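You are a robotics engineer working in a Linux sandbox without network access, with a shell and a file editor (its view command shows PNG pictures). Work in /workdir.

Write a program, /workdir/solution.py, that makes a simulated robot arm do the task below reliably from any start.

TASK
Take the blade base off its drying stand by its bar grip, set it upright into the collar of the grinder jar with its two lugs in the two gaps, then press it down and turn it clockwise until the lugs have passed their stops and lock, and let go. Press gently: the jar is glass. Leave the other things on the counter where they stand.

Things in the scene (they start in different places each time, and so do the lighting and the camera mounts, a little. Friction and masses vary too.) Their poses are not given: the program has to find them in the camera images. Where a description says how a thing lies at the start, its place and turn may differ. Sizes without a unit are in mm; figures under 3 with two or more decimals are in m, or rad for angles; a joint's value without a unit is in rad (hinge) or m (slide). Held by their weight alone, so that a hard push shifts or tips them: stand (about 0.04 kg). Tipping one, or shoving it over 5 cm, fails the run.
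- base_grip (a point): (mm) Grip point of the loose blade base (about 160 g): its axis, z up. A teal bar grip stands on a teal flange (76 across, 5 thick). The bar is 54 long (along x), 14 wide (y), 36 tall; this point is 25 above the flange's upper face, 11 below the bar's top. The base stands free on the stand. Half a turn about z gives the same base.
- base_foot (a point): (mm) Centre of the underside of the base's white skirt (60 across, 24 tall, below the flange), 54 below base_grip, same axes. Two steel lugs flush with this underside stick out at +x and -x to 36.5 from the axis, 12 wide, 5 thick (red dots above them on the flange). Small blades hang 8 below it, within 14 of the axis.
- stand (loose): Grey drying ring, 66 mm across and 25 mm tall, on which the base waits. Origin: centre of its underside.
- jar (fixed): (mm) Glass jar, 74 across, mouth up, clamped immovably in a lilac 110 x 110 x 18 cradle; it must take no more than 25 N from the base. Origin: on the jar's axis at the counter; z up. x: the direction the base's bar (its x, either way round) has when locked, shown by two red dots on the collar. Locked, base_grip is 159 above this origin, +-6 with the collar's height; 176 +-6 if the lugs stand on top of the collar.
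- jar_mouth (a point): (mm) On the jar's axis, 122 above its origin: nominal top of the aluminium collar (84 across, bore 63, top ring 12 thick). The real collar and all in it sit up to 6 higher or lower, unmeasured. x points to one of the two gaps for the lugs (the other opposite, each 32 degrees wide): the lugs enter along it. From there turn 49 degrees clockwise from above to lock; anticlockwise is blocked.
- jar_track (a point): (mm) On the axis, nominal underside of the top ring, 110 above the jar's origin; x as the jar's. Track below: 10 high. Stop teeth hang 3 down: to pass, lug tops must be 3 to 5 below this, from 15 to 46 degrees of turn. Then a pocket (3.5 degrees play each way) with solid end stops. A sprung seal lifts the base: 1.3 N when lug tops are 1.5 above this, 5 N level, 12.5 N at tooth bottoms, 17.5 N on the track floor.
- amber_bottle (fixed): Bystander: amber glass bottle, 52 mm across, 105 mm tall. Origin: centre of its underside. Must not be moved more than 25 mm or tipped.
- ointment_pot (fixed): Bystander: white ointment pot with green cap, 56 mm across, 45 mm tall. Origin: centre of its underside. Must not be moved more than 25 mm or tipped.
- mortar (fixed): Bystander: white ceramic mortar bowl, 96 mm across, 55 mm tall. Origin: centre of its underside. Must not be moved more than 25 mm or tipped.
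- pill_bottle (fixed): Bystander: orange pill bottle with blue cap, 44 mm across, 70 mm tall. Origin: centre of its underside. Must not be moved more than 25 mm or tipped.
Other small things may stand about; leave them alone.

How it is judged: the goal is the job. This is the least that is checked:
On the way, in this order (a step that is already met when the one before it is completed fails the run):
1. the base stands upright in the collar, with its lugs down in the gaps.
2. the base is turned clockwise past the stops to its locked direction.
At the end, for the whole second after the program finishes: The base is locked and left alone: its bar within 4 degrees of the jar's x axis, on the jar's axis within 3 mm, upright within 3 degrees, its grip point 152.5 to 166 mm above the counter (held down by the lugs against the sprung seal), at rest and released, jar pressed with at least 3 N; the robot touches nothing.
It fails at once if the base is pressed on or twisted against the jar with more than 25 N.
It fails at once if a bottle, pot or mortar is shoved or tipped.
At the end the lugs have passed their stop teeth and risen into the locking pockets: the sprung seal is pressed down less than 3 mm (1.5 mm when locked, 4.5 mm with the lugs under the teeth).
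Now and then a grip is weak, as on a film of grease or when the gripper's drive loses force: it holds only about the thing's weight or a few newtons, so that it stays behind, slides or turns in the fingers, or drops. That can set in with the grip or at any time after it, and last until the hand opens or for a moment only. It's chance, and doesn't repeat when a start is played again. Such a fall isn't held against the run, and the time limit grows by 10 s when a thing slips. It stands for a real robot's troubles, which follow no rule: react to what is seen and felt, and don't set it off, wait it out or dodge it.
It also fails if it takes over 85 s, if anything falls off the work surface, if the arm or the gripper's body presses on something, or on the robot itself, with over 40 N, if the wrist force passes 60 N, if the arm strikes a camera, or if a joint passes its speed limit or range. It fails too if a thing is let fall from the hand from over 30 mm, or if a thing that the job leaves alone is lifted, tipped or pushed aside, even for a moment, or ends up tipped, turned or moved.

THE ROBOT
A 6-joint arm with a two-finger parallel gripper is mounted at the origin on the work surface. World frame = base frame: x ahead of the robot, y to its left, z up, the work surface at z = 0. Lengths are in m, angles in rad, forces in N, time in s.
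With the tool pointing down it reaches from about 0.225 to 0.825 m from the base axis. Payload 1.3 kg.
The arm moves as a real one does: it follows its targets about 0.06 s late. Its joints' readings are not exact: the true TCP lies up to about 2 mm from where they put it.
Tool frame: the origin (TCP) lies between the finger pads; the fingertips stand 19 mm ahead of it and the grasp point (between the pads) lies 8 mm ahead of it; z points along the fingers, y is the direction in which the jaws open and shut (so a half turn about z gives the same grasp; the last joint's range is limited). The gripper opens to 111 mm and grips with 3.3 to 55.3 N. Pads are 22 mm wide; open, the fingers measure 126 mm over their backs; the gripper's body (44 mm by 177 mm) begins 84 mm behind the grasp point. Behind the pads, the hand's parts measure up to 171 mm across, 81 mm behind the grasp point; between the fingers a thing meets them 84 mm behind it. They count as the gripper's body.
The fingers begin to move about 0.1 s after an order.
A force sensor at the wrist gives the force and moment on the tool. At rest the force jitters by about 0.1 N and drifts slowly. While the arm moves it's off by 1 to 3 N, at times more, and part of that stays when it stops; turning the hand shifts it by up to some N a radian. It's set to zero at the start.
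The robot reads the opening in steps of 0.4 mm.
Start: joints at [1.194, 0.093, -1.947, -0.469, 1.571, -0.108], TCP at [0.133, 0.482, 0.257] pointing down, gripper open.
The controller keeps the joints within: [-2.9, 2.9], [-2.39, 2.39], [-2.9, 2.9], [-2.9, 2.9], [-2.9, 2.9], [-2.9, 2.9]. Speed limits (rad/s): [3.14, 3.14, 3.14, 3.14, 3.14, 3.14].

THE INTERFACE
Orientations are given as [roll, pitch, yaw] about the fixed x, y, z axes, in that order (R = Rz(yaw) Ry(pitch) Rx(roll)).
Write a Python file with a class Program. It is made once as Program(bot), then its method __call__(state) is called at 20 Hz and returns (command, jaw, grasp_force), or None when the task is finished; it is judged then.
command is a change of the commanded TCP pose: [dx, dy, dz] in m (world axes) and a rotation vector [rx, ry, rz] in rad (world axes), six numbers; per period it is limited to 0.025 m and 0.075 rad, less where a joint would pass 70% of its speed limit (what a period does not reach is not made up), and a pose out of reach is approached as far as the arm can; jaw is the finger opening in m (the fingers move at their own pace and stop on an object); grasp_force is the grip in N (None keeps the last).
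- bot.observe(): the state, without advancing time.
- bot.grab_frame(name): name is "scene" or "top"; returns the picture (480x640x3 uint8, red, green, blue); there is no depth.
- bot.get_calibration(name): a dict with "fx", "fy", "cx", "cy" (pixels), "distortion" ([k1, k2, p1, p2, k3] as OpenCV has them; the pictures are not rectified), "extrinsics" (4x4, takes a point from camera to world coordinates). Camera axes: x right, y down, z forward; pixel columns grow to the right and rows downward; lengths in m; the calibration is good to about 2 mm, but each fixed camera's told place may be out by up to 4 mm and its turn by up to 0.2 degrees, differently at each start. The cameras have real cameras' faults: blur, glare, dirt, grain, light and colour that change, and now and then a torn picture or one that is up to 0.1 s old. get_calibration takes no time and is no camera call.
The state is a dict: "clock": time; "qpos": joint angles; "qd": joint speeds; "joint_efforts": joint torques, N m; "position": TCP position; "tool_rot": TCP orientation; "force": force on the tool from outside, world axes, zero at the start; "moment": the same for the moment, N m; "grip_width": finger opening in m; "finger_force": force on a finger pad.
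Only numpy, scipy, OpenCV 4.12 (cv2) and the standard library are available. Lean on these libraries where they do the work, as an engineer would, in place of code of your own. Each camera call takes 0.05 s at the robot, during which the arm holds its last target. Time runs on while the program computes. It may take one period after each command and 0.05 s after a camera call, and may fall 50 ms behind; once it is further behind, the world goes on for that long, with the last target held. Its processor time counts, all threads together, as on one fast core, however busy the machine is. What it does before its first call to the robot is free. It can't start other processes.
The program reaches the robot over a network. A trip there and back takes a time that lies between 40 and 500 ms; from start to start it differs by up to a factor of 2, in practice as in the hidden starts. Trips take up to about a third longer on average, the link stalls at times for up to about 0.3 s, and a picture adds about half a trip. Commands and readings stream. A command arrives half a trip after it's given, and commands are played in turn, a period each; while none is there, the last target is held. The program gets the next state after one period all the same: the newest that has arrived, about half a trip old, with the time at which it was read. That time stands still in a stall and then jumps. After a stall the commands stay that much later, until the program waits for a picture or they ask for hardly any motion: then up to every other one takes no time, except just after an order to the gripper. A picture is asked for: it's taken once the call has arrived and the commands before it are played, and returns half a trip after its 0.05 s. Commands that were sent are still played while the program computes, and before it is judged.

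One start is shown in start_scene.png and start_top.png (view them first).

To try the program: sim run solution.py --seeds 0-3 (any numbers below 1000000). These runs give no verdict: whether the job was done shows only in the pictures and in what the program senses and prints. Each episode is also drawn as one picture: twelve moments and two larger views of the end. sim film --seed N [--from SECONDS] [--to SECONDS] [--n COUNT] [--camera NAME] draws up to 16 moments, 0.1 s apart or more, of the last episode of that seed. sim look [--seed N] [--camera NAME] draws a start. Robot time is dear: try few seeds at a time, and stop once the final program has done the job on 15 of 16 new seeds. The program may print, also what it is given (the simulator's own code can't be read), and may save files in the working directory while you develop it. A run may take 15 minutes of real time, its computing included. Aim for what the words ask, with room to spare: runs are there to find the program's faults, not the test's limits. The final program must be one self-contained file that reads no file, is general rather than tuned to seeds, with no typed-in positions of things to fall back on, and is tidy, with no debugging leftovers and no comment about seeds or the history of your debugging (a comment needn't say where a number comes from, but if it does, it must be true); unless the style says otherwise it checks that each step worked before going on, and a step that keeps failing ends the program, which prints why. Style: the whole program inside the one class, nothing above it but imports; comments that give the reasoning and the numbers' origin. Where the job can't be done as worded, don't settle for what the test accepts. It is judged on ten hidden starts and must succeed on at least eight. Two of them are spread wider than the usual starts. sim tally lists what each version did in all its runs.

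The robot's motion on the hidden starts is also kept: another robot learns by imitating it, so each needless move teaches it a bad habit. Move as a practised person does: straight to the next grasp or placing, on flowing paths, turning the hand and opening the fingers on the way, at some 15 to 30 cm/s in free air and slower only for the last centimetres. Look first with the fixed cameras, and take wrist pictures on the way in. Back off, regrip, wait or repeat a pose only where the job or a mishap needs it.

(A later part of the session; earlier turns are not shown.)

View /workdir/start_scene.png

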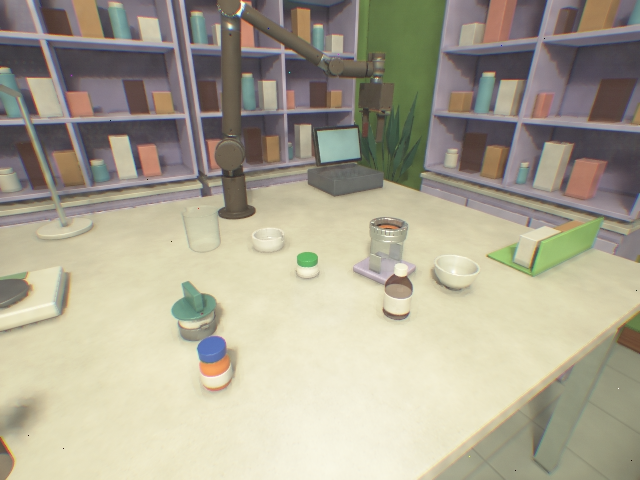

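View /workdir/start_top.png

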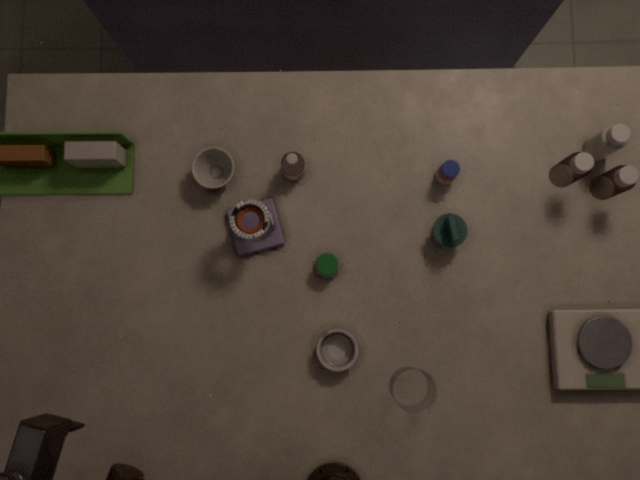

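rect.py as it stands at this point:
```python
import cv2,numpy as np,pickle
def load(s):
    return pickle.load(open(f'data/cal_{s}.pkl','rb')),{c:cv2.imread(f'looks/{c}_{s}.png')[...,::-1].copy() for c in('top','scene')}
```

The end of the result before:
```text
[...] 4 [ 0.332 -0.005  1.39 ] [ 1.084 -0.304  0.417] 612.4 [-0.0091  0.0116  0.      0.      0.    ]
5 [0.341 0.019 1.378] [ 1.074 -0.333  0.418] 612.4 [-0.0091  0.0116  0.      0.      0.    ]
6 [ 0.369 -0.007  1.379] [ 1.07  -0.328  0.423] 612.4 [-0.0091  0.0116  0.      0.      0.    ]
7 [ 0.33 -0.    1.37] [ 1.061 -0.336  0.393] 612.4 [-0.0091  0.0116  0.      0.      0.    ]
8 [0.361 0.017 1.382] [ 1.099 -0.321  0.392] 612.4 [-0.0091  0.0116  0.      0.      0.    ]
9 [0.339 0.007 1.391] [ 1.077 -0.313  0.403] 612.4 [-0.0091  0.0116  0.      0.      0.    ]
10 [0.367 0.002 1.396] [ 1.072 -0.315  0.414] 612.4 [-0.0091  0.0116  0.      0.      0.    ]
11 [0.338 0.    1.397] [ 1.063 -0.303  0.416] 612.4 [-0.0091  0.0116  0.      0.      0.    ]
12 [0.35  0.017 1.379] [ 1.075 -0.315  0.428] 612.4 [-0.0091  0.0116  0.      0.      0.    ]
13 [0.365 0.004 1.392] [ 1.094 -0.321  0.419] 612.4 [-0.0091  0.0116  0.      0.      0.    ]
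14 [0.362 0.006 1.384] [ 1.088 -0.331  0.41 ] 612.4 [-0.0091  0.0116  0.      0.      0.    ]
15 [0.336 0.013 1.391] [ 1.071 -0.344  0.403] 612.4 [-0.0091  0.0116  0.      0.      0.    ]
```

```bash
cd /workdir; cat > v0.py <<'E'
from rect import *
def proj(c,P):
    T=c['extrinsics'];q=(P-T[:3,3])@T[:3,:3];u=q[...,:2]/q[...,2:];r=(u*u).sum(-1,keepdims=True);k=c['distortion']
    u=u*(1+k[0]*r+k[1]*r*r)
    return u*[c['fx'],c['fy']]+[c['cx'],c['cy']]
def plan(c,im,x0,y0,z,h,step):
    g=np.arange(-h,h,step);X,Y=np.meshgrid(x0-g,y0-g,indexing='ij')
    uv=proj(c,np.stack([X,Y,X*0+z],-1)).astype('f4')
    return cv2.remap(im,uv[...,0],uv[...,1],cv2.INTER_CUBIC),X,Y
def disc(r,n):
    g=np.arange(-n,n+1);return np.hypot(*np.meshgrid(g,g))<=r
rows=[];J=[];B=[];JS=[];BS=[]
for s in range(16):
    c,i=load(s);im=i['top'].astype('f4')
    p,X,Y=plan(c['top'],im,.5,0,.08,.4,.002)
    w=np.median(p[100:300].reshape(-1,3),0);L=np.log((cv2.GaussianBlur(p,(0,0),1).clip(0)+5)/(w+5))
    teal=np.minimum(L[...,1]-L[...,0],1.5*(L[...,2]-L[...,0])).clip(0,.3)
    k=disc(18,26)/disc(18,26).sum();o=disc(26,26)&~disc(21,26);k=k-o/o.sum()
    t=cv2.filter2D(teal,-1,k.astype('f4'));a=np.unravel_index(t.argmax(),t.shape);b=X[a],Y[a]
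    red=(L[...,0]-L[...,1]).clip(0,.5)
    r=disc(15,26)&~disc(10,26);o=(disc(21,26)&~disc(17,26));n=disc(8,26);k=r/r.sum()-.5*o/o.sum()-.5*n/n.sum()
    u=cv2.filter2D(red,-1,k.astype('f4'));a=np.unravel_index(u.argmax(),u.shape);j=X[a],Y[a]
    def second(t):
        a=np.unravel_index(t.argmax(),t.shape);t=t.copy();t[max(a[0]-25,0):a[0]+25,max(a[1]-25,0):a[1]+25]=0;return t.max()
    print(s,np.round(b,3),np.round(j,3),'%.2f %.2f | %.2f %.2f'%(t.max(),second(t),u.max(),second(u)))
    f=lambda q:(q/w*170).clip(0,255).astype('u1')[...,::-1]
    J.append(f(plan(c['top'],im,*j,.08,.08,.0005)[0]));B.append(f(plan(c['top'],im,*b,.08,.06,.000375)[0])[:320,:320])
    for lst,q,z,r in((JS,j,.07,48),(BS,b,.05,32)):
        uv=proj(c['scene'],np.array([*q,z])).astype(int)
        lst.append(cv2.resize(i['scene'][uv[1]-r:uv[1]+r,uv[0]-r:uv[0]+r,::-1],(320,320),interpolation=cv2.INTER_CUBIC))
m=lambda J:np.vstack([np.hstack(J[i*4:i*4+4]) for i in range(4)])
for n,l in(('J',J),('B',B),('JS',JS),('BS',BS)):cv2.imwrite(n+'.png',m(l))
E
python3 v0.py
```

View /workdir/J.png

View /workdir/B.png

View /workdir/JS.png

View /workdir/BS.png

```text
0 [ 0.524 -0.198] [0.548 0.09 ] 0.29 0.09 | 0.16 0.10
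1 [0.622 0.192] [ 0.53  -0.086] 0.18 0.05 | 0.40 0.11
2 [ 0.46  -0.038] [0.59  0.172] 0.28 0.07 | 0.41 0.12
3 [ 0.564 -0.208] [0.458 0.158] 0.28 0.07 | 0.41 0.11
4 [0.592 0.252] [ 0.478 -0.056] 0.27 0.03 | 0.42 0.13
5 [0.43  0.274] [ 0.562 -0.196] 0.14 0.07 | 0.42 0.12
6 [ 0.52  -0.156] [0.514 0.15 ] 0.28 0.07 | 0.41 0.10
7 [ 0.498 -0.178] [0.462 0.232] 0.27 0.07 | 0.41 0.11
8 [ 0.484 -0.246] [0.406 0.156] 0.16 0.03 | 0.43 0.12
9 [ 0.446 -0.142] [0.562 0.208] 0.28 0.12 | 0.40 0.10
10 [0.504 0.212] [ 0.466 -0.268] 0.29 0.11 | 0.41 0.10
11 [0.396 0.262] [ 0.53  -0.228] 0.25 0.08 | 0.35 0.09
12 [ 0.538 -0.1  ] [0.408 0.258] 0.27 0.08 | 0.40 0.10
13 [0.572 0.23 ] [ 0.5   -0.224] 0.26 0.09 | 0.40 0.11
14 [ 0.56 -0.23] [0.53 0.07] 0.26 0.06 | 0.43 0.07
15 [ 0.466 -0.132] [0.482 0.148] 0.22 0.02 | 0.41 0.09
```

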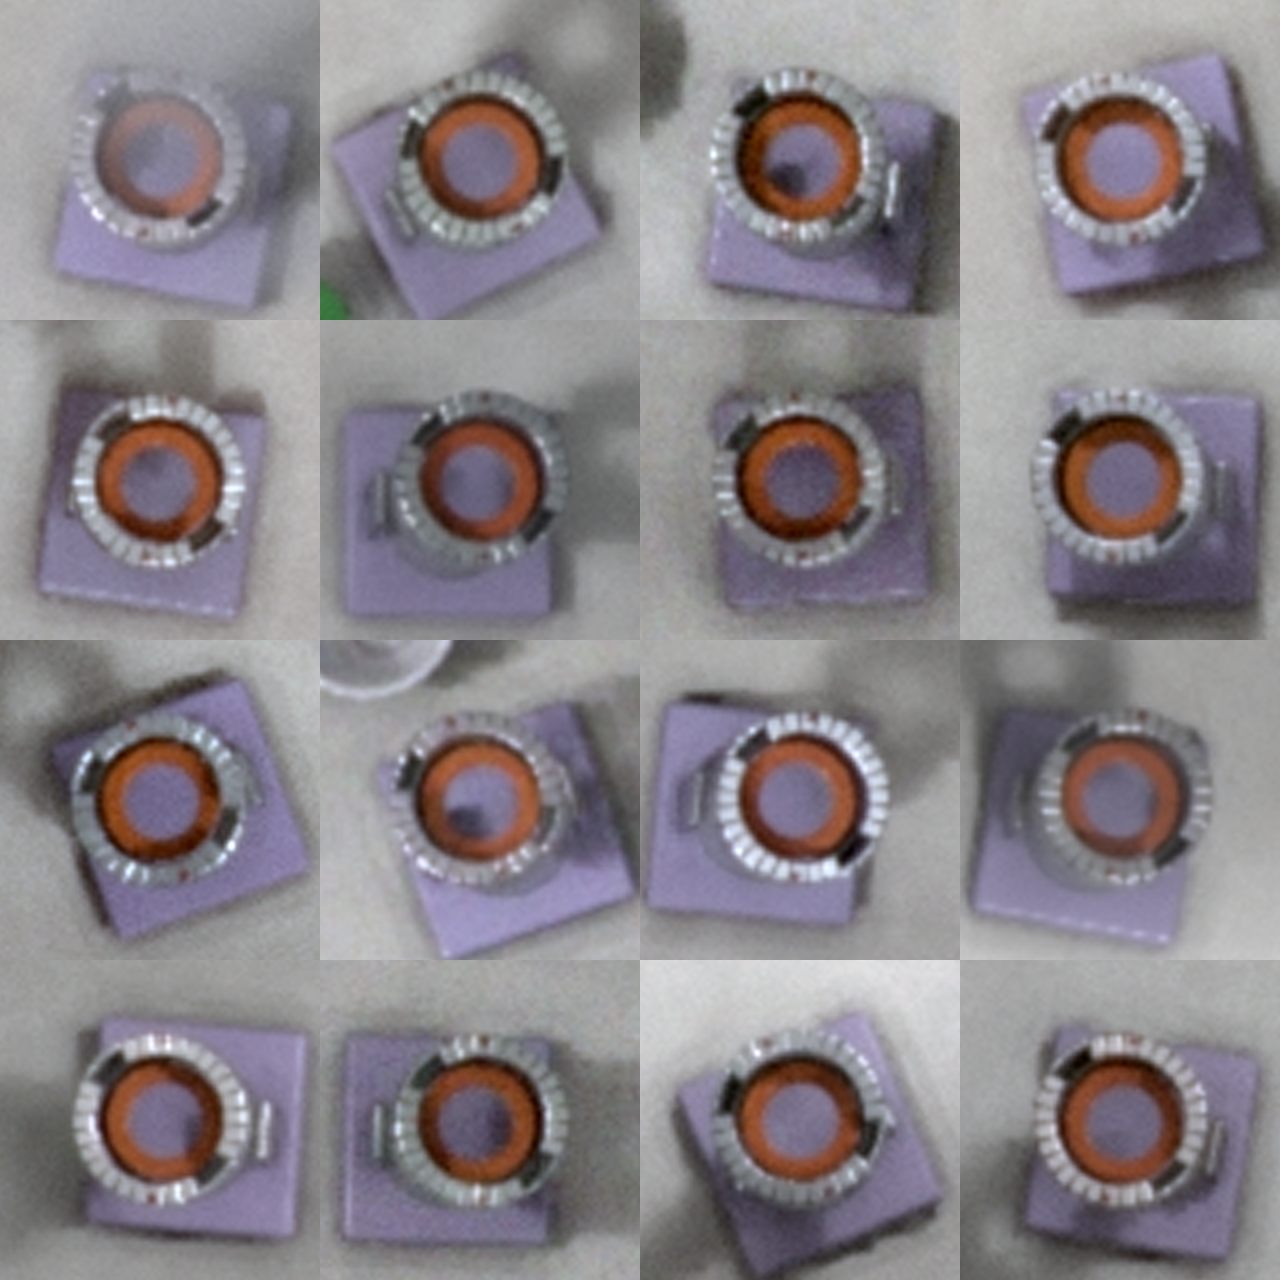

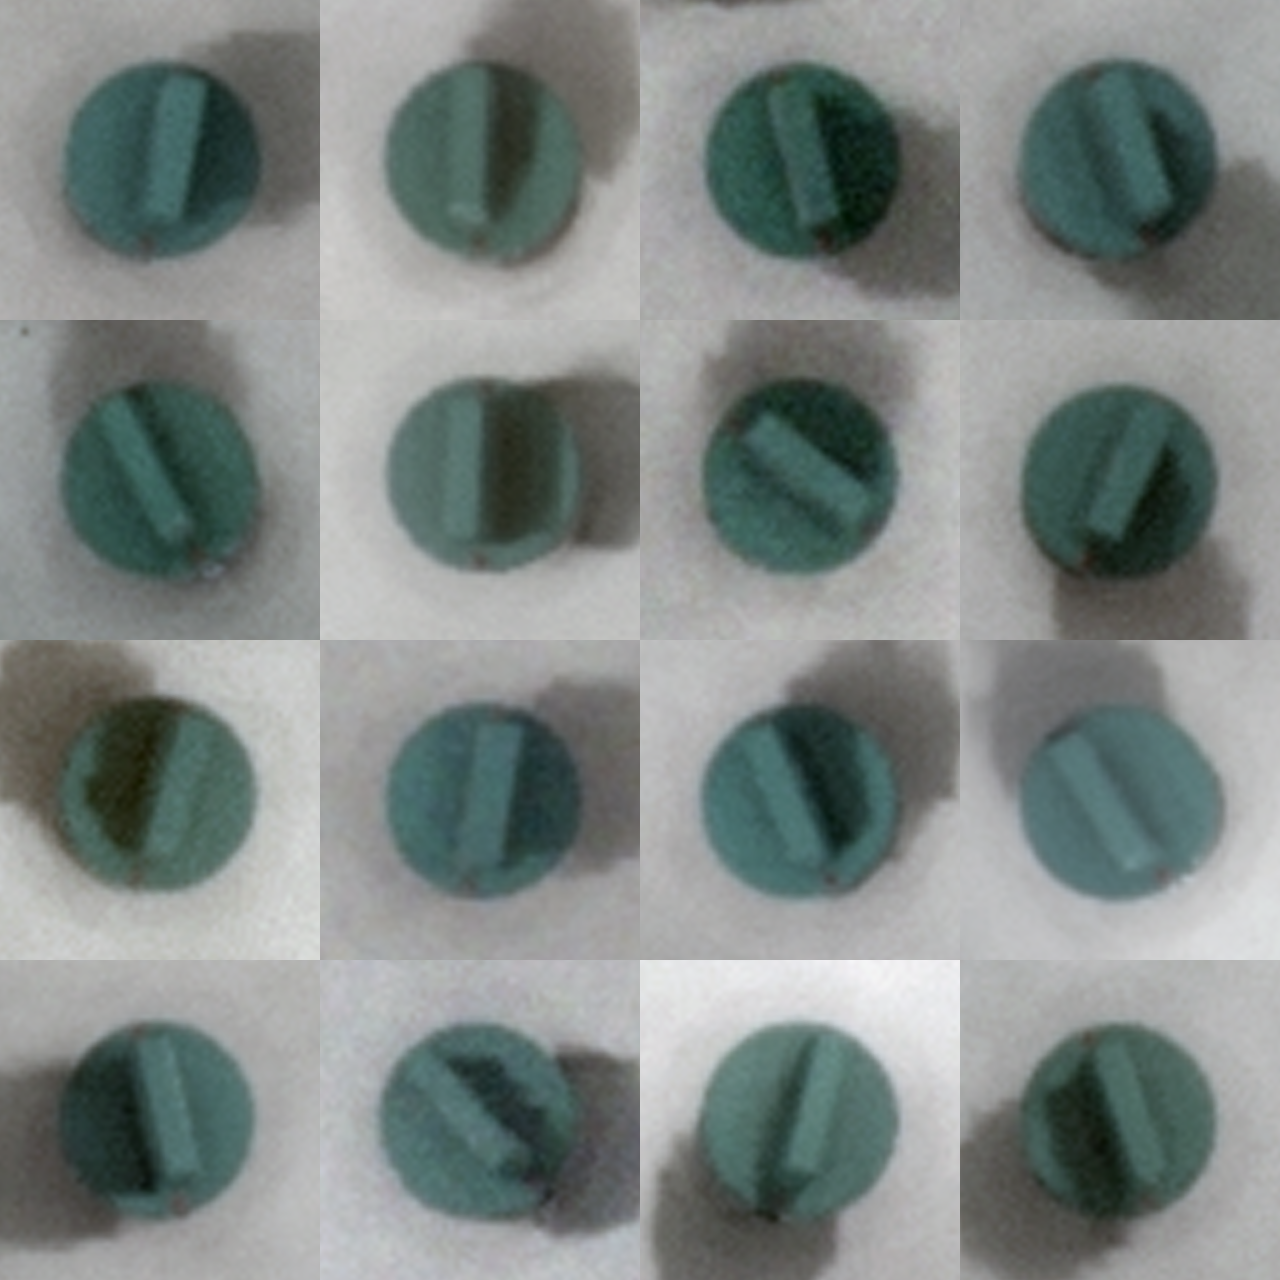

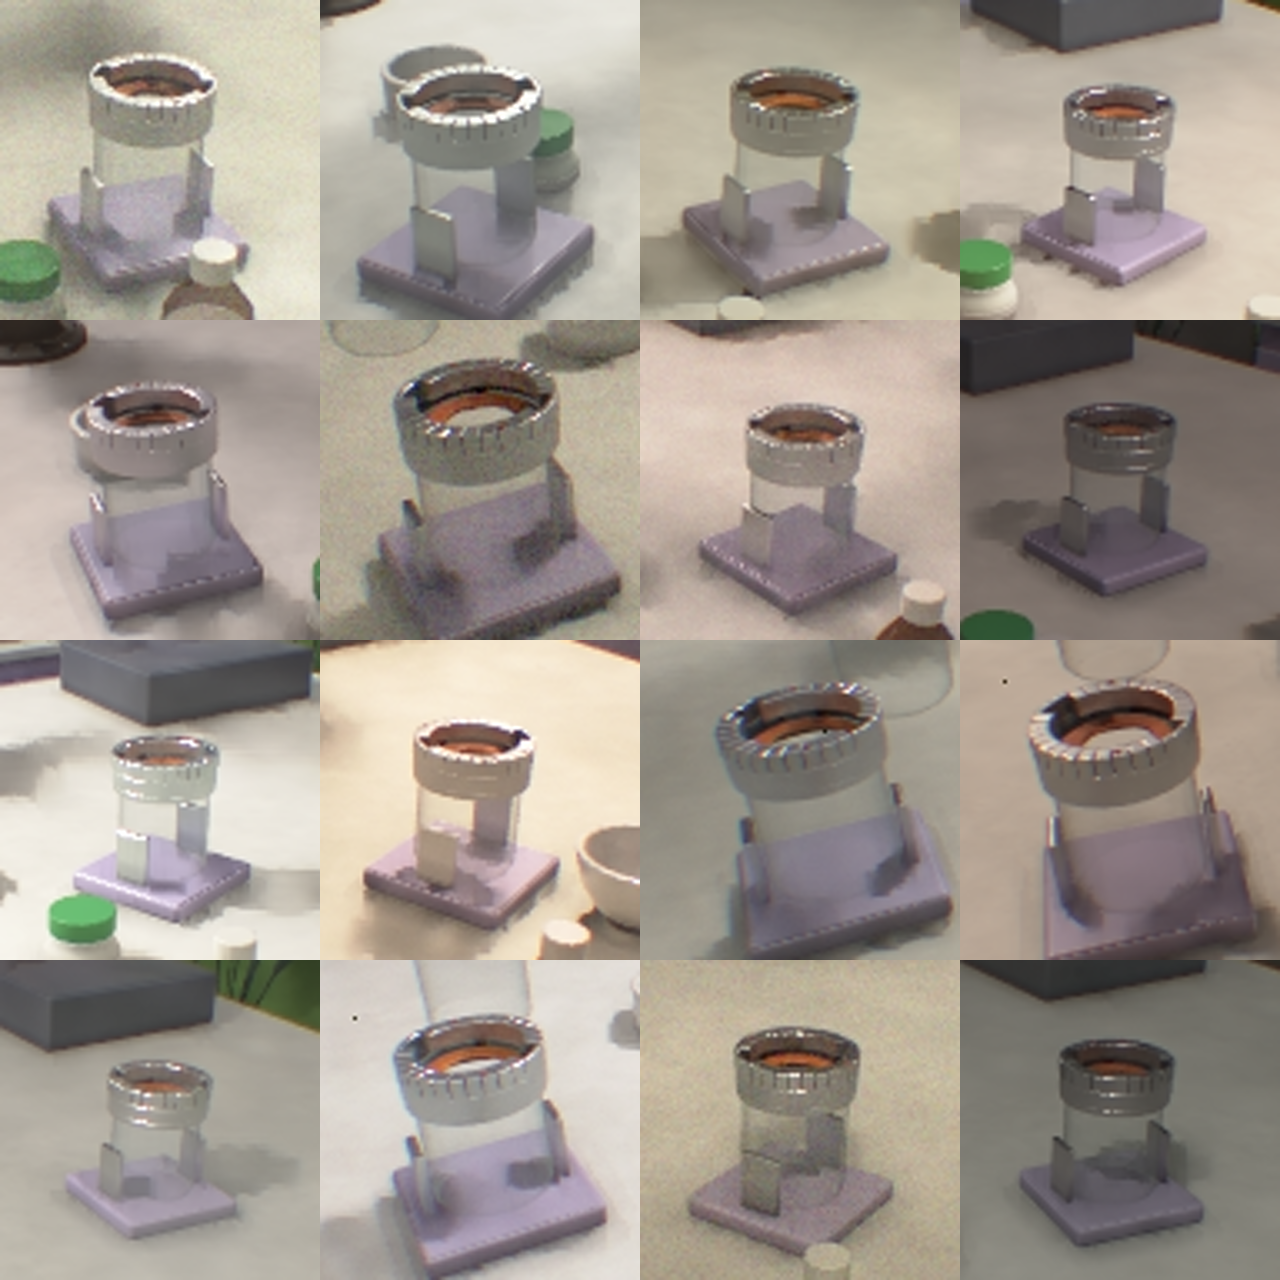

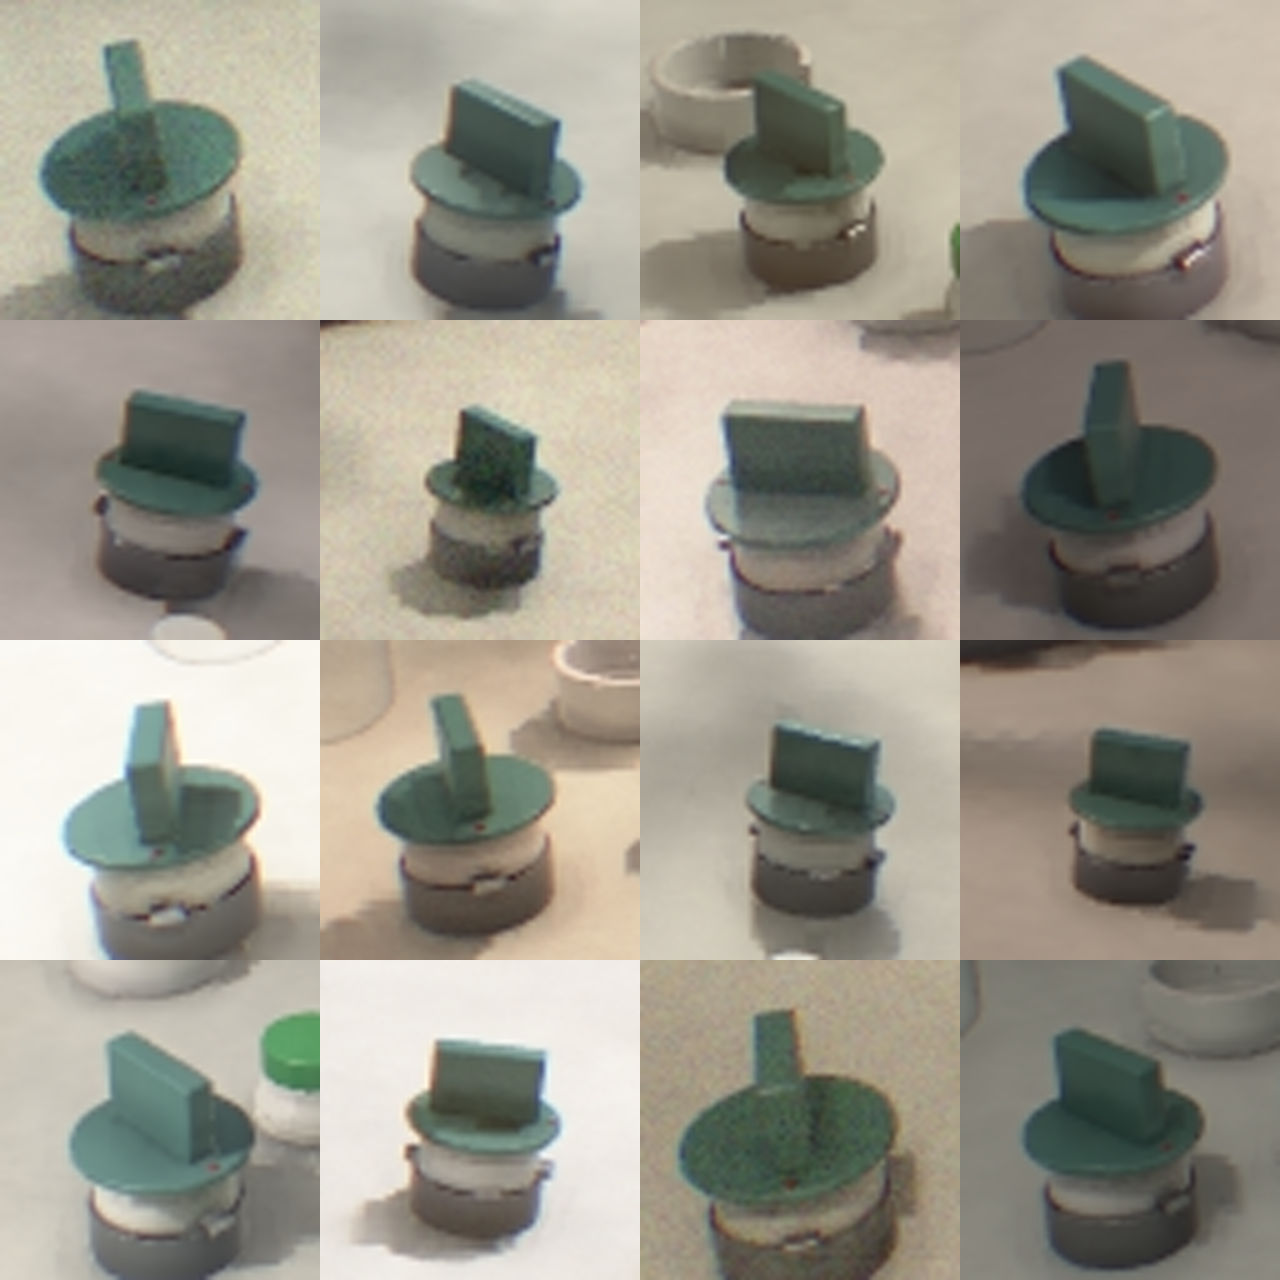

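```bash
cd /workdir; cat > ca.py <<'E'
from rect import *
for c in('top','scene'):
  for s in range(8):
    _,i=load(s);im=i[c].astype('f4');out=[]
    hp=lambda a:cv2.GaussianBlur(a,(0,0),.8)-cv2.GaussianBlur(a,(0,0),3)
    G=hp(np.log(im[...,1]+10))
    for ch in(0,2):
        A=hp(np.log(im[...,ch]+10));W=np.eye(2,3,dtype='f4')
        _,W=cv2.findTransformECC(G,A,W,cv2.MOTION_AFFINE,(3,30,1e-6),None,1)
        out+=[(W[0,0]-1)*1e3,(W[1,1]-1)*1e3,*(W@[319.5,239.5,1]-[319.5,239.5])]
    print(c,s,np.round(out,2))
E
python3 ca.py
```

```text
top 0 [-0.35 -0.21  0.03 -0.   -0.7  -0.53 -0.01  0.01]
top 1 [-0.32 -0.3   0.02 -0.03 -0.67 -0.48 -0.04  0.02]
top 2 [-0.18 -0.22 -0.02 -0.01 -0.6  -0.43 -0.   -0.01]
top 3 [-0.19 -0.2  -0.   -0.01 -0.71 -0.45 -0.01 -0.01]
top 4 [-0.36 -0.24  0.01 -0.03 -0.65 -0.4  -0.01 -0.  ]
top 5 [-0.32 -0.31  0.03 -0.01 -0.71 -0.46 -0.02  0.01]
top 6 [-0.27 -0.2  -0.01 -0.03 -0.61 -0.52  0.01 -0.02]
top 7 [-0.33 -0.27 -0.   -0.01 -0.68 -0.48 -0.02 -0.  ]
scene 0 [ 3.41  3.51 -0.   -0.04 -3.46 -3.45  0.01 -0.03]
scene 1 [ 3.82  3.85  0.02 -0.05 -4.06 -3.96  0.   -0.04]
scene 2 [ 3.96  3.88  0.01 -0.02 -3.84 -3.82 -0.   -0.04]
scene 3 [ 3.93  3.87  0.02 -0.02 -3.97 -3.9  -0.01 -0.02]
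scene 4 [ 3.88  4.    0.01 -0.02 -4.03 -3.89 -0.   -0.05]
scene 5 [ 3.07  3.09  0.03 -0.05 -3.01 -3.01  0.03 -0.03]
scene 6 [ 3.64  3.7   0.02 -0.05 -3.68 -3.56 -0.01 -0.05]
scene 7 [ 4.01  3.93  0.02 -0.01 -4.02 -3.94 -0.01 -0.01]
```

```bash
cd /workdir; cat > vis.py <<'E'
import cv2, numpy as np
from scipy.spatial.transform import Rotation
class V:
    FRINGE = {"scene": 0.0039, "top": 0.0}
    TEAL = np.float32([-1.0, 0.3, 0.25])
    LILAC = np.float32([0.2, -1.0, 0.8])
    ORANGE = np.float32([1.0, 0.0, -1.0])
    GREY = np.float32([0.3, 0.4, 0.3])
    def project(self, cam, pts):
        c = self.cal[cam]; T = c["extrinsics"]
        q = (np.asarray(pts) - T[:3, 3]) @ T[:3, :3]
        u = q[..., :2] / q[..., 2:]
        r2 = (u * u).sum(-1, keepdims=True)
        k1, k2, _, _, k3 = c["distortion"]
        return u * (1 + r2 * (k1 + r2 * (k2 + r2 * k3))) * [c["fx"], c["fy"]] + [c["cx"], c["cy"]]
    @staticmethod
    def sample(img, uv):
        uv = np.float32(uv)
        return cv2.remap(img, uv[..., 0], uv[..., 1], cv2.INTER_LINEAR, borderMode=cv2.BORDER_REPLICATE)
    def prep(self, cam, raw):
        img = np.float32(raw); c = self.cal[cam]
        for ch, s in ((0, self.FRINGE[cam]), (2, -self.FRINGE[cam])):
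            if s:
                warp = np.float32([[1 + s, 0, -s * c["cx"]], [0, 1 + s, -s * c["cy"]]])
                img[..., ch] = cv2.warpAffine(img[..., ch], warp, img.shape[1::-1], flags=cv2.INTER_LINEAR | cv2.WARP_INVERSE_MAP, borderMode=cv2.BORDER_REPLICATE)
        x, y = np.meshgrid(np.linspace(0.3, 0.7, 20), np.linspace(-0.35, 0.35, 30))
        white = np.median(self.sample(img, self.project(cam, np.dstack([x, y, 0 * x]))), axis=(0, 1))
        return cv2.GaussianBlur(img / np.float32(white), (0, 0), 0.6)
    @staticmethod
    def cylinder(r, z0, z1, n=48):
        a = np.arange(n) * 2 * np.pi / n
        return np.vstack([np.c_[r * np.cos(a), r * np.sin(a), np.full(n, z)] for z in {z0, z1}])
    @staticmethod
    def box(hx, hy, z0, z1):
        return np.array([[x, y, z] for x in (-hx, hx) for y in (-hy, hy) for z in (z0, z1)])
    @staticmethod
    def pose(p, yaw):
        T = np.eye(4); T[:3, :3] = Rotation.from_euler("z", yaw).as_matrix(); T[:3, 3] = p
        return T
    @staticmethod
    def place(T, pts):
        return pts @ T[:3, :3].T + T[:3, 3]
    def outline(self, cam, parts, covers=()):
        hulls = []
        for part in [*parts, *covers]:
            uv = self.project(cam, part)
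            i = cv2.convexHull(np.float32(uv), returnPoints=False)[:, 0]
            side = np.roll(uv[i], -1, 0) - uv[i]
            length = np.linalg.norm(side, axis=1)
            hulls.append((part[i], uv[i], side[:, ::-1] * [1, -1] / length[:, None], length))
        points, normals = [], []
        for k, (xyz, _, normal, length) in enumerate(hulls[:len(parts)]):
            run = np.r_[0, np.cumsum(length)]
            s = np.arange(0.5, run[-1], 1.0)
            i = np.searchsorted(run, s) - 1
            p = xyz[i] + (np.roll(xyz, -1, 0) - xyz)[i] * ((s - run[i]) / length[i])[:, None]
            uv, free = self.project(cam, p), np.ones(len(p), bool)
            for j, (_, corner, out, _) in enumerate(hulls):
                if j != k:
                    free &= (uv @ out.T - (corner * out).sum(1)).max(1) > 1.5
            points.append(p[free]); normals.append(normal[i][free])
        return np.vstack(points), np.vstack(normals)
    def edge_profile(self, cam, img, colour, pts, normals, reach):
        s = np.arange(-reach - 0.5, reach + 0.6, 0.5)
        strip = self.sample(img, self.project(cam, pts)[:, None] + s[:, None] * normals[:, None])
        drop = strip[:, :-2] - strip[:, 2:]
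        return s[1:-1], (np.linalg.norm(drop, axis=2) if colour is None else drop @ colour)
    def fit(self, cam, img, T, edges, freedom, reaches=(4, 3, 2, 1.5, 1.5)):
        """edges: list of (colour, parts, covers) in object frame; freedom: rows of twists."""
        T, F = T.copy(), np.array(freedom, float)
        for reach in reaches:
            rows, gaps, weights = [], [], []
            for g, (colour, parts, covers) in enumerate(edges):
                p, n = self.outline(cam, [self.place(T, q) for q in parts], [self.place(T, q) for q in covers])
                s, e = self.edge_profile(cam, img, colour, p, n, reach)
                k, i = np.clip(e.argmax(1), 1, len(s) - 2), np.arange(len(p))
                a, b, c = e[i, k - 1], e[i, k], e[i, k + 1]
                gaps.append(s[k] + 0.25 * np.clip((c - a) / np.maximum(2 * b - a - c, 1e-6), -1, 1))
                weights.append(np.clip(b / max(np.median(b), 1e-3), 0, 1.2) ** 2 * (b >= np.maximum(a, c)))
                moved = p + 1e-4 * (F[:, None, :3] + np.cross(F[:, None, 3:], p - T[:3, 3]))
                slope = ((self.project(cam, moved) - self.project(cam, p)) * n).sum(2).T / 1e-4
                rows.append(np.c_[slope, np.tile(np.eye(len(edges))[g], (len(p), 1))])
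            A, r, w0 = np.vstack(rows), np.concatenate(gaps), np.concatenate(weights)
            damp = np.diag(np.r_[np.full(len(F), 0.01 * np.array(1.0)), np.ones(len(edges))])
            w = w0
            for _ in range(5):
                x = np.linalg.solve(A.T @ (A * w[:, None]) + damp, A.T @ (w * r))
                w = w0 / (1 + ((r - A @ x) / (0.25 * reach)) ** 2)
            twist = x[:len(F)] @ F
            T[:3, 3] += twist[:3]
            T[:3, :3] = Rotation.from_rotvec(twist[3:]).as_matrix() @ T[:3, :3]
        self.dbg = x[len(F):]
        return T, np.mean((np.abs(r - A @ x) < 0.6) & (w0 > 0.1))
    def strength(self, cam, img, T, edges):
        total = 0
        for colour, parts, covers in edges:
            p, n = self.outline(cam, [self.place(T, q) for q in parts], [self.place(T, q) for q in covers])
            total += np.mean(np.sqrt(np.clip(self.edge_profile(cam, img, colour, p, n, 0.5)[1].max(1), 0, None)))
        return total
    def spot(self, score, z, rings):
        x, y = np.meshgrid(np.arange(0.2, 0.8, 0.003), np.arange(-0.45, 0.45, 0.003))
        plan = self.sample(score, self.project("top", np.dstack([x, y, np.full_like(x, z)])))
        r = np.hypot(*np.mgrid[-18:19, -18:19]) * 0.003
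        kernel = sum(w * ((a <= r) & (r < b)) / np.sum((a <= r) & (r < b)) for a, b, w in rings)
        match = cv2.filter2D(plan, -1, np.float32(kernel))
        i = np.unravel_index(match.argmax(), match.shape)
        return np.array([x[i], y[i], z]), match[i]
    def find(self, top, scene):
        E = np.eye(6); XY, XYR = E[:2], E[[0, 1, 5]]
        log = np.log(cv2.GaussianBlur(top, (0, 0), 1.0) + 0.04); R, G, B = cv2.split(log)
        p, m1 = self.spot(np.clip(np.minimum(G - R, 2.5 * (B - R)), 0, 0.25), 0.054, [(0, 0.036, 1), (0.042, 0.052, -1)])
        flange, bar = self.cylinder(0.038, -0.005, 0), self.box(0.027, 0.007, 0, 0.036)
        teal = [(self.TEAL, [flange, bar], [])]
        bartop = [(self.GREY, [self.box(0.027, 0.007, 0.036, 0.036)], [])]
        T, _ = self.fit("top", top, self.pose(p, 0), [(self.TEAL, [flange], [])], XY, (3, 2))
        S, _ = self.fit("scene", scene, T, [(self.TEAL, [flange], [self.cylinder(0.028, 0.01, 0.036)])], XY, (5, 4, 3, 2))
        yaws = np.radians(np.arange(-90, 90, 6))
        s1 = np.array([self.strength("top", top, self.pose(T[:3, 3], a), bartop) for a in yaws])
        s2 = np.array([self.strength("scene", scene, self.pose(S[:3, 3], a), teal) for a in yaws])
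        yaw = yaws[np.argmax(s1 + 2*s2)]
        T, q1 = self.fit("top", top, self.pose(T[:3, 3], yaw), [(self.TEAL, [flange], [bar])] + bartop, XYR, (2, 1.5, 1.5)); d1 = self.dbg
        S, q2 = self.fit("scene", scene, self.pose(S[:3, 3], yaw), teal, XYR, (2, 2, 1.5, 1.5)); d2 = self.dbg
        out = dict(bt=T, bs=S, q=[m1, q1, q2], yw=np.degrees([yaws[s1.argmax()], yaws[s2.argmax()]]), eb=teal)
        p, m2 = self.spot(np.clip(R - G, 0, 0.5), 0.106, [(0.02, 0.03, 1), (0, 0.016, -0.5), (0.034, 0.042, -0.5)])
        hole = (-self.ORANGE, [self.cylinder(0.020, 0.105, 0.105)], [])
        T, _ = self.fit("top", top, self.pose([*p[:2], 0], 0), [hole], XY, (3, 2)); H = T
        a = np.radians(np.arange(0, 360, 2))
        ring = np.stack([self.cylinder(r, 0.122, 0.122, 180) for r in (0.033, 0.035, 0.037)]) + T[:3, 3]
        lum = (self.sample(top, self.project("top", ring)) @ self.GREY).mean(0)
        lum = lum[:90] + lum[90:]
        from scipy.ndimage import uniform_filter1d
        gap = np.radians(2.0 * np.argmin(uniform_filter1d(lum, 15, mode="wrap") / uniform_filter1d(lum, 31, mode="wrap")))
        collar = self.cylinder(0.042, 0.096, 0.122)
        cradle = (self.LILAC, [self.box(0.055, 0.055, 0, 0.018)], [collar, self.box(0.015, 0.043, 0.018, 0.06)])
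        T, q3 = self.fit("top", top, self.pose(T[:3, 3], gap - np.radians(49)), [cradle], XYR); d3 = self.dbg
        S, q4 = self.fit("scene", scene, T, [cradle], XYR, (5, 4, 3, 2, 1.5, 1.5)); d4 = self.dbg
        rim = [(None, [collar], [])]
        zs = np.arange(-0.008, 0.0081, 0.001)
        z = zs[np.argmax([self.strength("scene", scene, self.pose(S[:3, 3] + [0, 0, z], 0), rim) for z in zs])]
        v = np.cross(S[:3, 3] - self.cal['scene']['extrinsics'][:3, 3], [0, 0, 1]); v /= np.linalg.norm(v)
        C, q5 = self.fit("scene", scene, self.pose(S[:3, 3] + [0, 0, z], 0), rim, [E[2], [*v, 0, 0, 0]], (1.5, 1.5)); d5 = self.dbg
        H, q6 = self.fit("top", top, self.pose([*H[:2, 3], C[2, 3]], 0), [hole], XY, (1.5, 1.5)); d6 = self.dbg
        out.update(jt=T, js=S, C=C, H=H, gap=gap, ej=[cradle], rim=rim, hole=[hole], d=np.r_[d1, d2, d3, d4, d5, d6], v=v)
        out['q'] += [m2, q3, q4, q5, q6]
        return out
E
cat > v1.py <<'E'
from rect import *
from vis import V
import time
np.set_printoptions(precision=1,suppress=True,linewidth=220)
v=V();tiles=[[],[],[],[]]
yw=lambda T:np.degrees(np.arctan2(T[1,0],T[0,0]))
for s in range(16):
    v.cal,i=load(s);t0=time.process_time()
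    im={c:v.prep(c,i[c]) for c in i};o=v.find(im['top'],im['scene']);dt=time.process_time()-t0
    P=lambda k:o[k][:3,3]*1e3
    print(s,'b s-t',(P('bs')-P('bt'))[:2],'j s-t',(P('js')-P('jt'))[:2],'hole-cr',(P('H')-P('jt'))[:2],'col lat %.1f z %.1f'%((P('C')-P('js'))@o['v'],P('C')[2]),'yb',np.array([yw(o['bt']),yw(o['bs'])]),o['yw'],'yj',np.array([np.degrees(o['gap'])-49,yw(o['jt']),yw(o['js'])]),np.array(o['q'])*10,o['d'],'%.2f'%dt)
    for t,(c,ks) in zip(tiles,(('top',[('bt','eb')]),('scene',[('bs','eb')]),('top',[('jt','ej'),('H','hole')]),('scene',[('js','ej'),('C','rim')]))):
        ctr=o[ks[0][0]][:3,3].copy();ctr[2]=.06;uv=v.project(c,ctr).astype(int)-40
        cr=cv2.resize((im[c][uv[1]:uv[1]+80,uv[0]:uv[0]+80,::-1]*170).clip(0,255).astype('u1'),(400,400),interpolation=cv2.INTER_CUBIC)
        for k,e in ks:
            for _,pa,co in o[e]:
                p,n=v.outline(c,[v.place(o[k],q) for q in pa],[v.place(o[k],q) for q in co])
                for q in (v.project(c,p)-uv+.5)*5: cv2.circle(cr,tuple(map(int,q)),1,(0,0,255),-1)
        t.append(cr)
m=lambda J:np.vstack([np.hstack(J[i*4:i*4+4]) for i in range(4)])
for n,l in zip(('B','BS','J','JS'),tiles):cv2.imwrite(n+'.png',m(l))
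E
OMP_NUM_THREADS=1 python3 v1.py
```

View /workdir/JS.png

```text
0 b s-t [-11.   -1.4] j s-t [-12.2   2.7] hole-cr [ 0.5 -0.4] col lat -0.2 z 0.3 yb [-11.3  -9.2] [-12. -12.] yj [-11.  -11.  -11.3] [ 2.4  7.7  9.8  1.5  7.8  5.9  8.1 10. ] [-0.2 -0.1 -0.5 -0.7 -0.9 -0.1 -0.7] 0.08
1 b s-t [  6.6 -10.1] j s-t [ 5.8 -8.9] hole-cr [ 1.5 -0.9] col lat 0.2 z -7.6 yb [-0.9 -3. ] [-6. -6.] yj [27.  26.8 26.6] [ 1.8  7.4 10.   3.8  8.8  4.4  6.2 10. ] [-0.3 -0.3 -0.5 -0.7 -1.  -0.5 -0.6] 0.07
2 b s-t [-2.5  1.3] j s-t [-6.5  1.6] hole-cr [-0.5  1.1] col lat 0.3 z -3.0 yb [13.  13.6] [12. 12.] yj [-7.  -9.  -8.4] [ 2.4  8.3 10.   3.9  7.   4.3  7.8 10. ] [-0.3 -0.1 -0.5 -0.6 -1.   0.3 -0.6] 0.07
3 b s-t [1.6 3.1] j s-t [-0.4  1.1] hole-cr [-0.2  0.4] col lat -0.1 z -3.8 yb [19.6 18.4] [18. 18.] yj [13.  11.9 12. ] [ 2.4  8.3  9.7  3.8  9.   7.7  7.8 10. ] [-0.1 -0.1 -0.8 -0.5 -1.   0.2 -0.6] 0.07
4 b s-t [-7.5  2.5] j s-t [-7.9 -1.6] hole-cr [ 0.6 -0.4] col lat 0.5 z -4.9 yb [27.3 27.5] [24. 24.] yj [-9.  -8.6 -7.7] [ 2.3  8.5  9.7  3.9  9.   9.3  6.7 10. ] [-0.3 -0.4 -0.4 -0.7 -0.6 -0.2 -0.6] 0.07
5 b s-t [-0.7 -1.9] j s-t [ 5.8 -3.7] hole-cr [ 0.1 -0.2] col lat 0.1 z 1.0 yb [-2.6 -3.7] [ 0. -6.] yj [ 1.   0.  -1.5] [ 1.4  7.8 10.   4.   8.4  5.5  7.2 10. ] [-0.3 -0.5 -0.5 -0.6 -0.2  0.4 -0.7] 0.07
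6 b s-t [1.2 0.8] j s-t [-0.9  2.1] hole-cr [0.  0.5] col lat 0.6 z -9.2 yb [51.4 50.5] [48. 48.] yj [3.  3.  3.8] [ 2.4  8.6  9.4  3.9  6.5  7.2  6.2 10. ] [-0.3 -0.3 -0.5 -0.5 -0.9 -0.1 -0.7] 0.07
7 b s-t [-7.   4.4] j s-t [-6.7  5.4] hole-cr [-0.  -1.6] col lat 0.3 z -4.1 yb [-25.2 -24.1] [-24. -24.] yj [-3.  -2.2 -3. ] [ 2.4  7.7  9.6  3.9  7.5  9.8  7.4 10. ] [-0.4 -0.1 -0.5 -0.3 -0.9  0.5 -0.6] 0.07
8 b s-t [7.5 3. ] j s-t [ 8.7 -1.1] hole-cr [0.5 1. ] col lat 0.1 z -6.0 yb [-15.7 -15.3] [-18. -12.] yj [21.  20.6 21.2] [ 1.5  7.9  8.9  4.1  8.8  6.8  6.5 10. ] [-0.2 -0.4 -0.9 -0.6 -1.   0.2 -0.5] 0.07
9 b s-t [-7.5  0.2] j s-t [-12.2   2. ] hole-cr [-0.8  0.5] col lat -0.4 z -9.9 yb [-9.5 -9.2] [ -6. -12.] yj [21.  19.4 19.8] [2.4 8.1 9.9 3.7 8.3 7.9 7.1 9.8] [-0.3 -0.4 -0.6 -0.5 -0.9 -0.2 -0.7] 0.07
10 b s-t [1.2 3.5] j s-t [-1.8  2.3] hole-cr [ 0.9 -1.1] col lat -1.1 z -4.7 yb [23.  19.7] [24. 24.] yj [-5.  -5.6 -5.6] [ 2.4  8.5  7.3  3.8  8.9  8.5  6.6 10. ] [-0.2 -0.3 -0.4 -0.7 -0.3 -0.3 -0.7] 0.07
11 b s-t [ 3.1 -1.9] j s-t [ 0.4 -0.7] hole-cr [ 1.1 -1.1] col lat -0.4 z -4.5 yb [32.1 34.2] [30. 30.] yj [-11.  -10.1 -10.4] [ 2.3  8.7  9.9  3.2  8.3  7.7  7.  10. ] [-0.2 -0.2 -0.5 -0.7 -0.4 -0.4 -0.7] 0.07
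12 b s-t [ 5.7 -3.4] j s-t [ 5.7 -5.8] hole-cr [-0.2  0.5] col lat -0.3 z -6.6 yb [12.4 13.9] [12. 12.] yj [-5.  -4.4 -4.4] [ 2.4  8.8  9.   3.8  9.1  7.9  5.6 10. ] [-0.4 -0.2 -0.7 -0.5 -1.   0.1 -0.6] 0.07
13 b s-t [-7.7 -4.9] j s-t [-8.1 -3.5] hole-cr [-0.1 -0.3] col lat 0.2 z -6.8 yb [41.9 40.7] [42. 36.] yj [-1.  -0.7 -0.6] [ 2.3  7.1  9.9  3.8  7.4  7.3  7.5 10. ] [-0.3 -0.2 -0.6 -0.5 -0.9  0.4 -0.7] 0.07
14 b s-t [ 1.3 -1.9] j s-t [-0.5 -0.7] hole-cr [-0.1  0.4] col lat -0.5 z 1.3 yb [-14.9 -14.1] [-12. -12.] yj [23.  23.1 23.2] [ 2.4  7.6  8.7  4.1  8.3  6.1  6.3 10. ] [-0.1 -0.6 -0.6 -0.6 -0.9  0.3 -0.6] 0.07
15 b s-t [ 3.3 -3.5] j s-t [ 1.9 -2.7] hole-cr [0.2 0.3] col lat -0.6 z -0.5 yb [19.2 19.3] [18. 18.] yj [ -9.   -9.7 -10. ] [ 2.1  8.8  9.9  3.9  8.8  8.3  7.  10. ] [-0.3 -0.3 -0.6 -0.7 -1.   0.1 -0.6] 0.07
```

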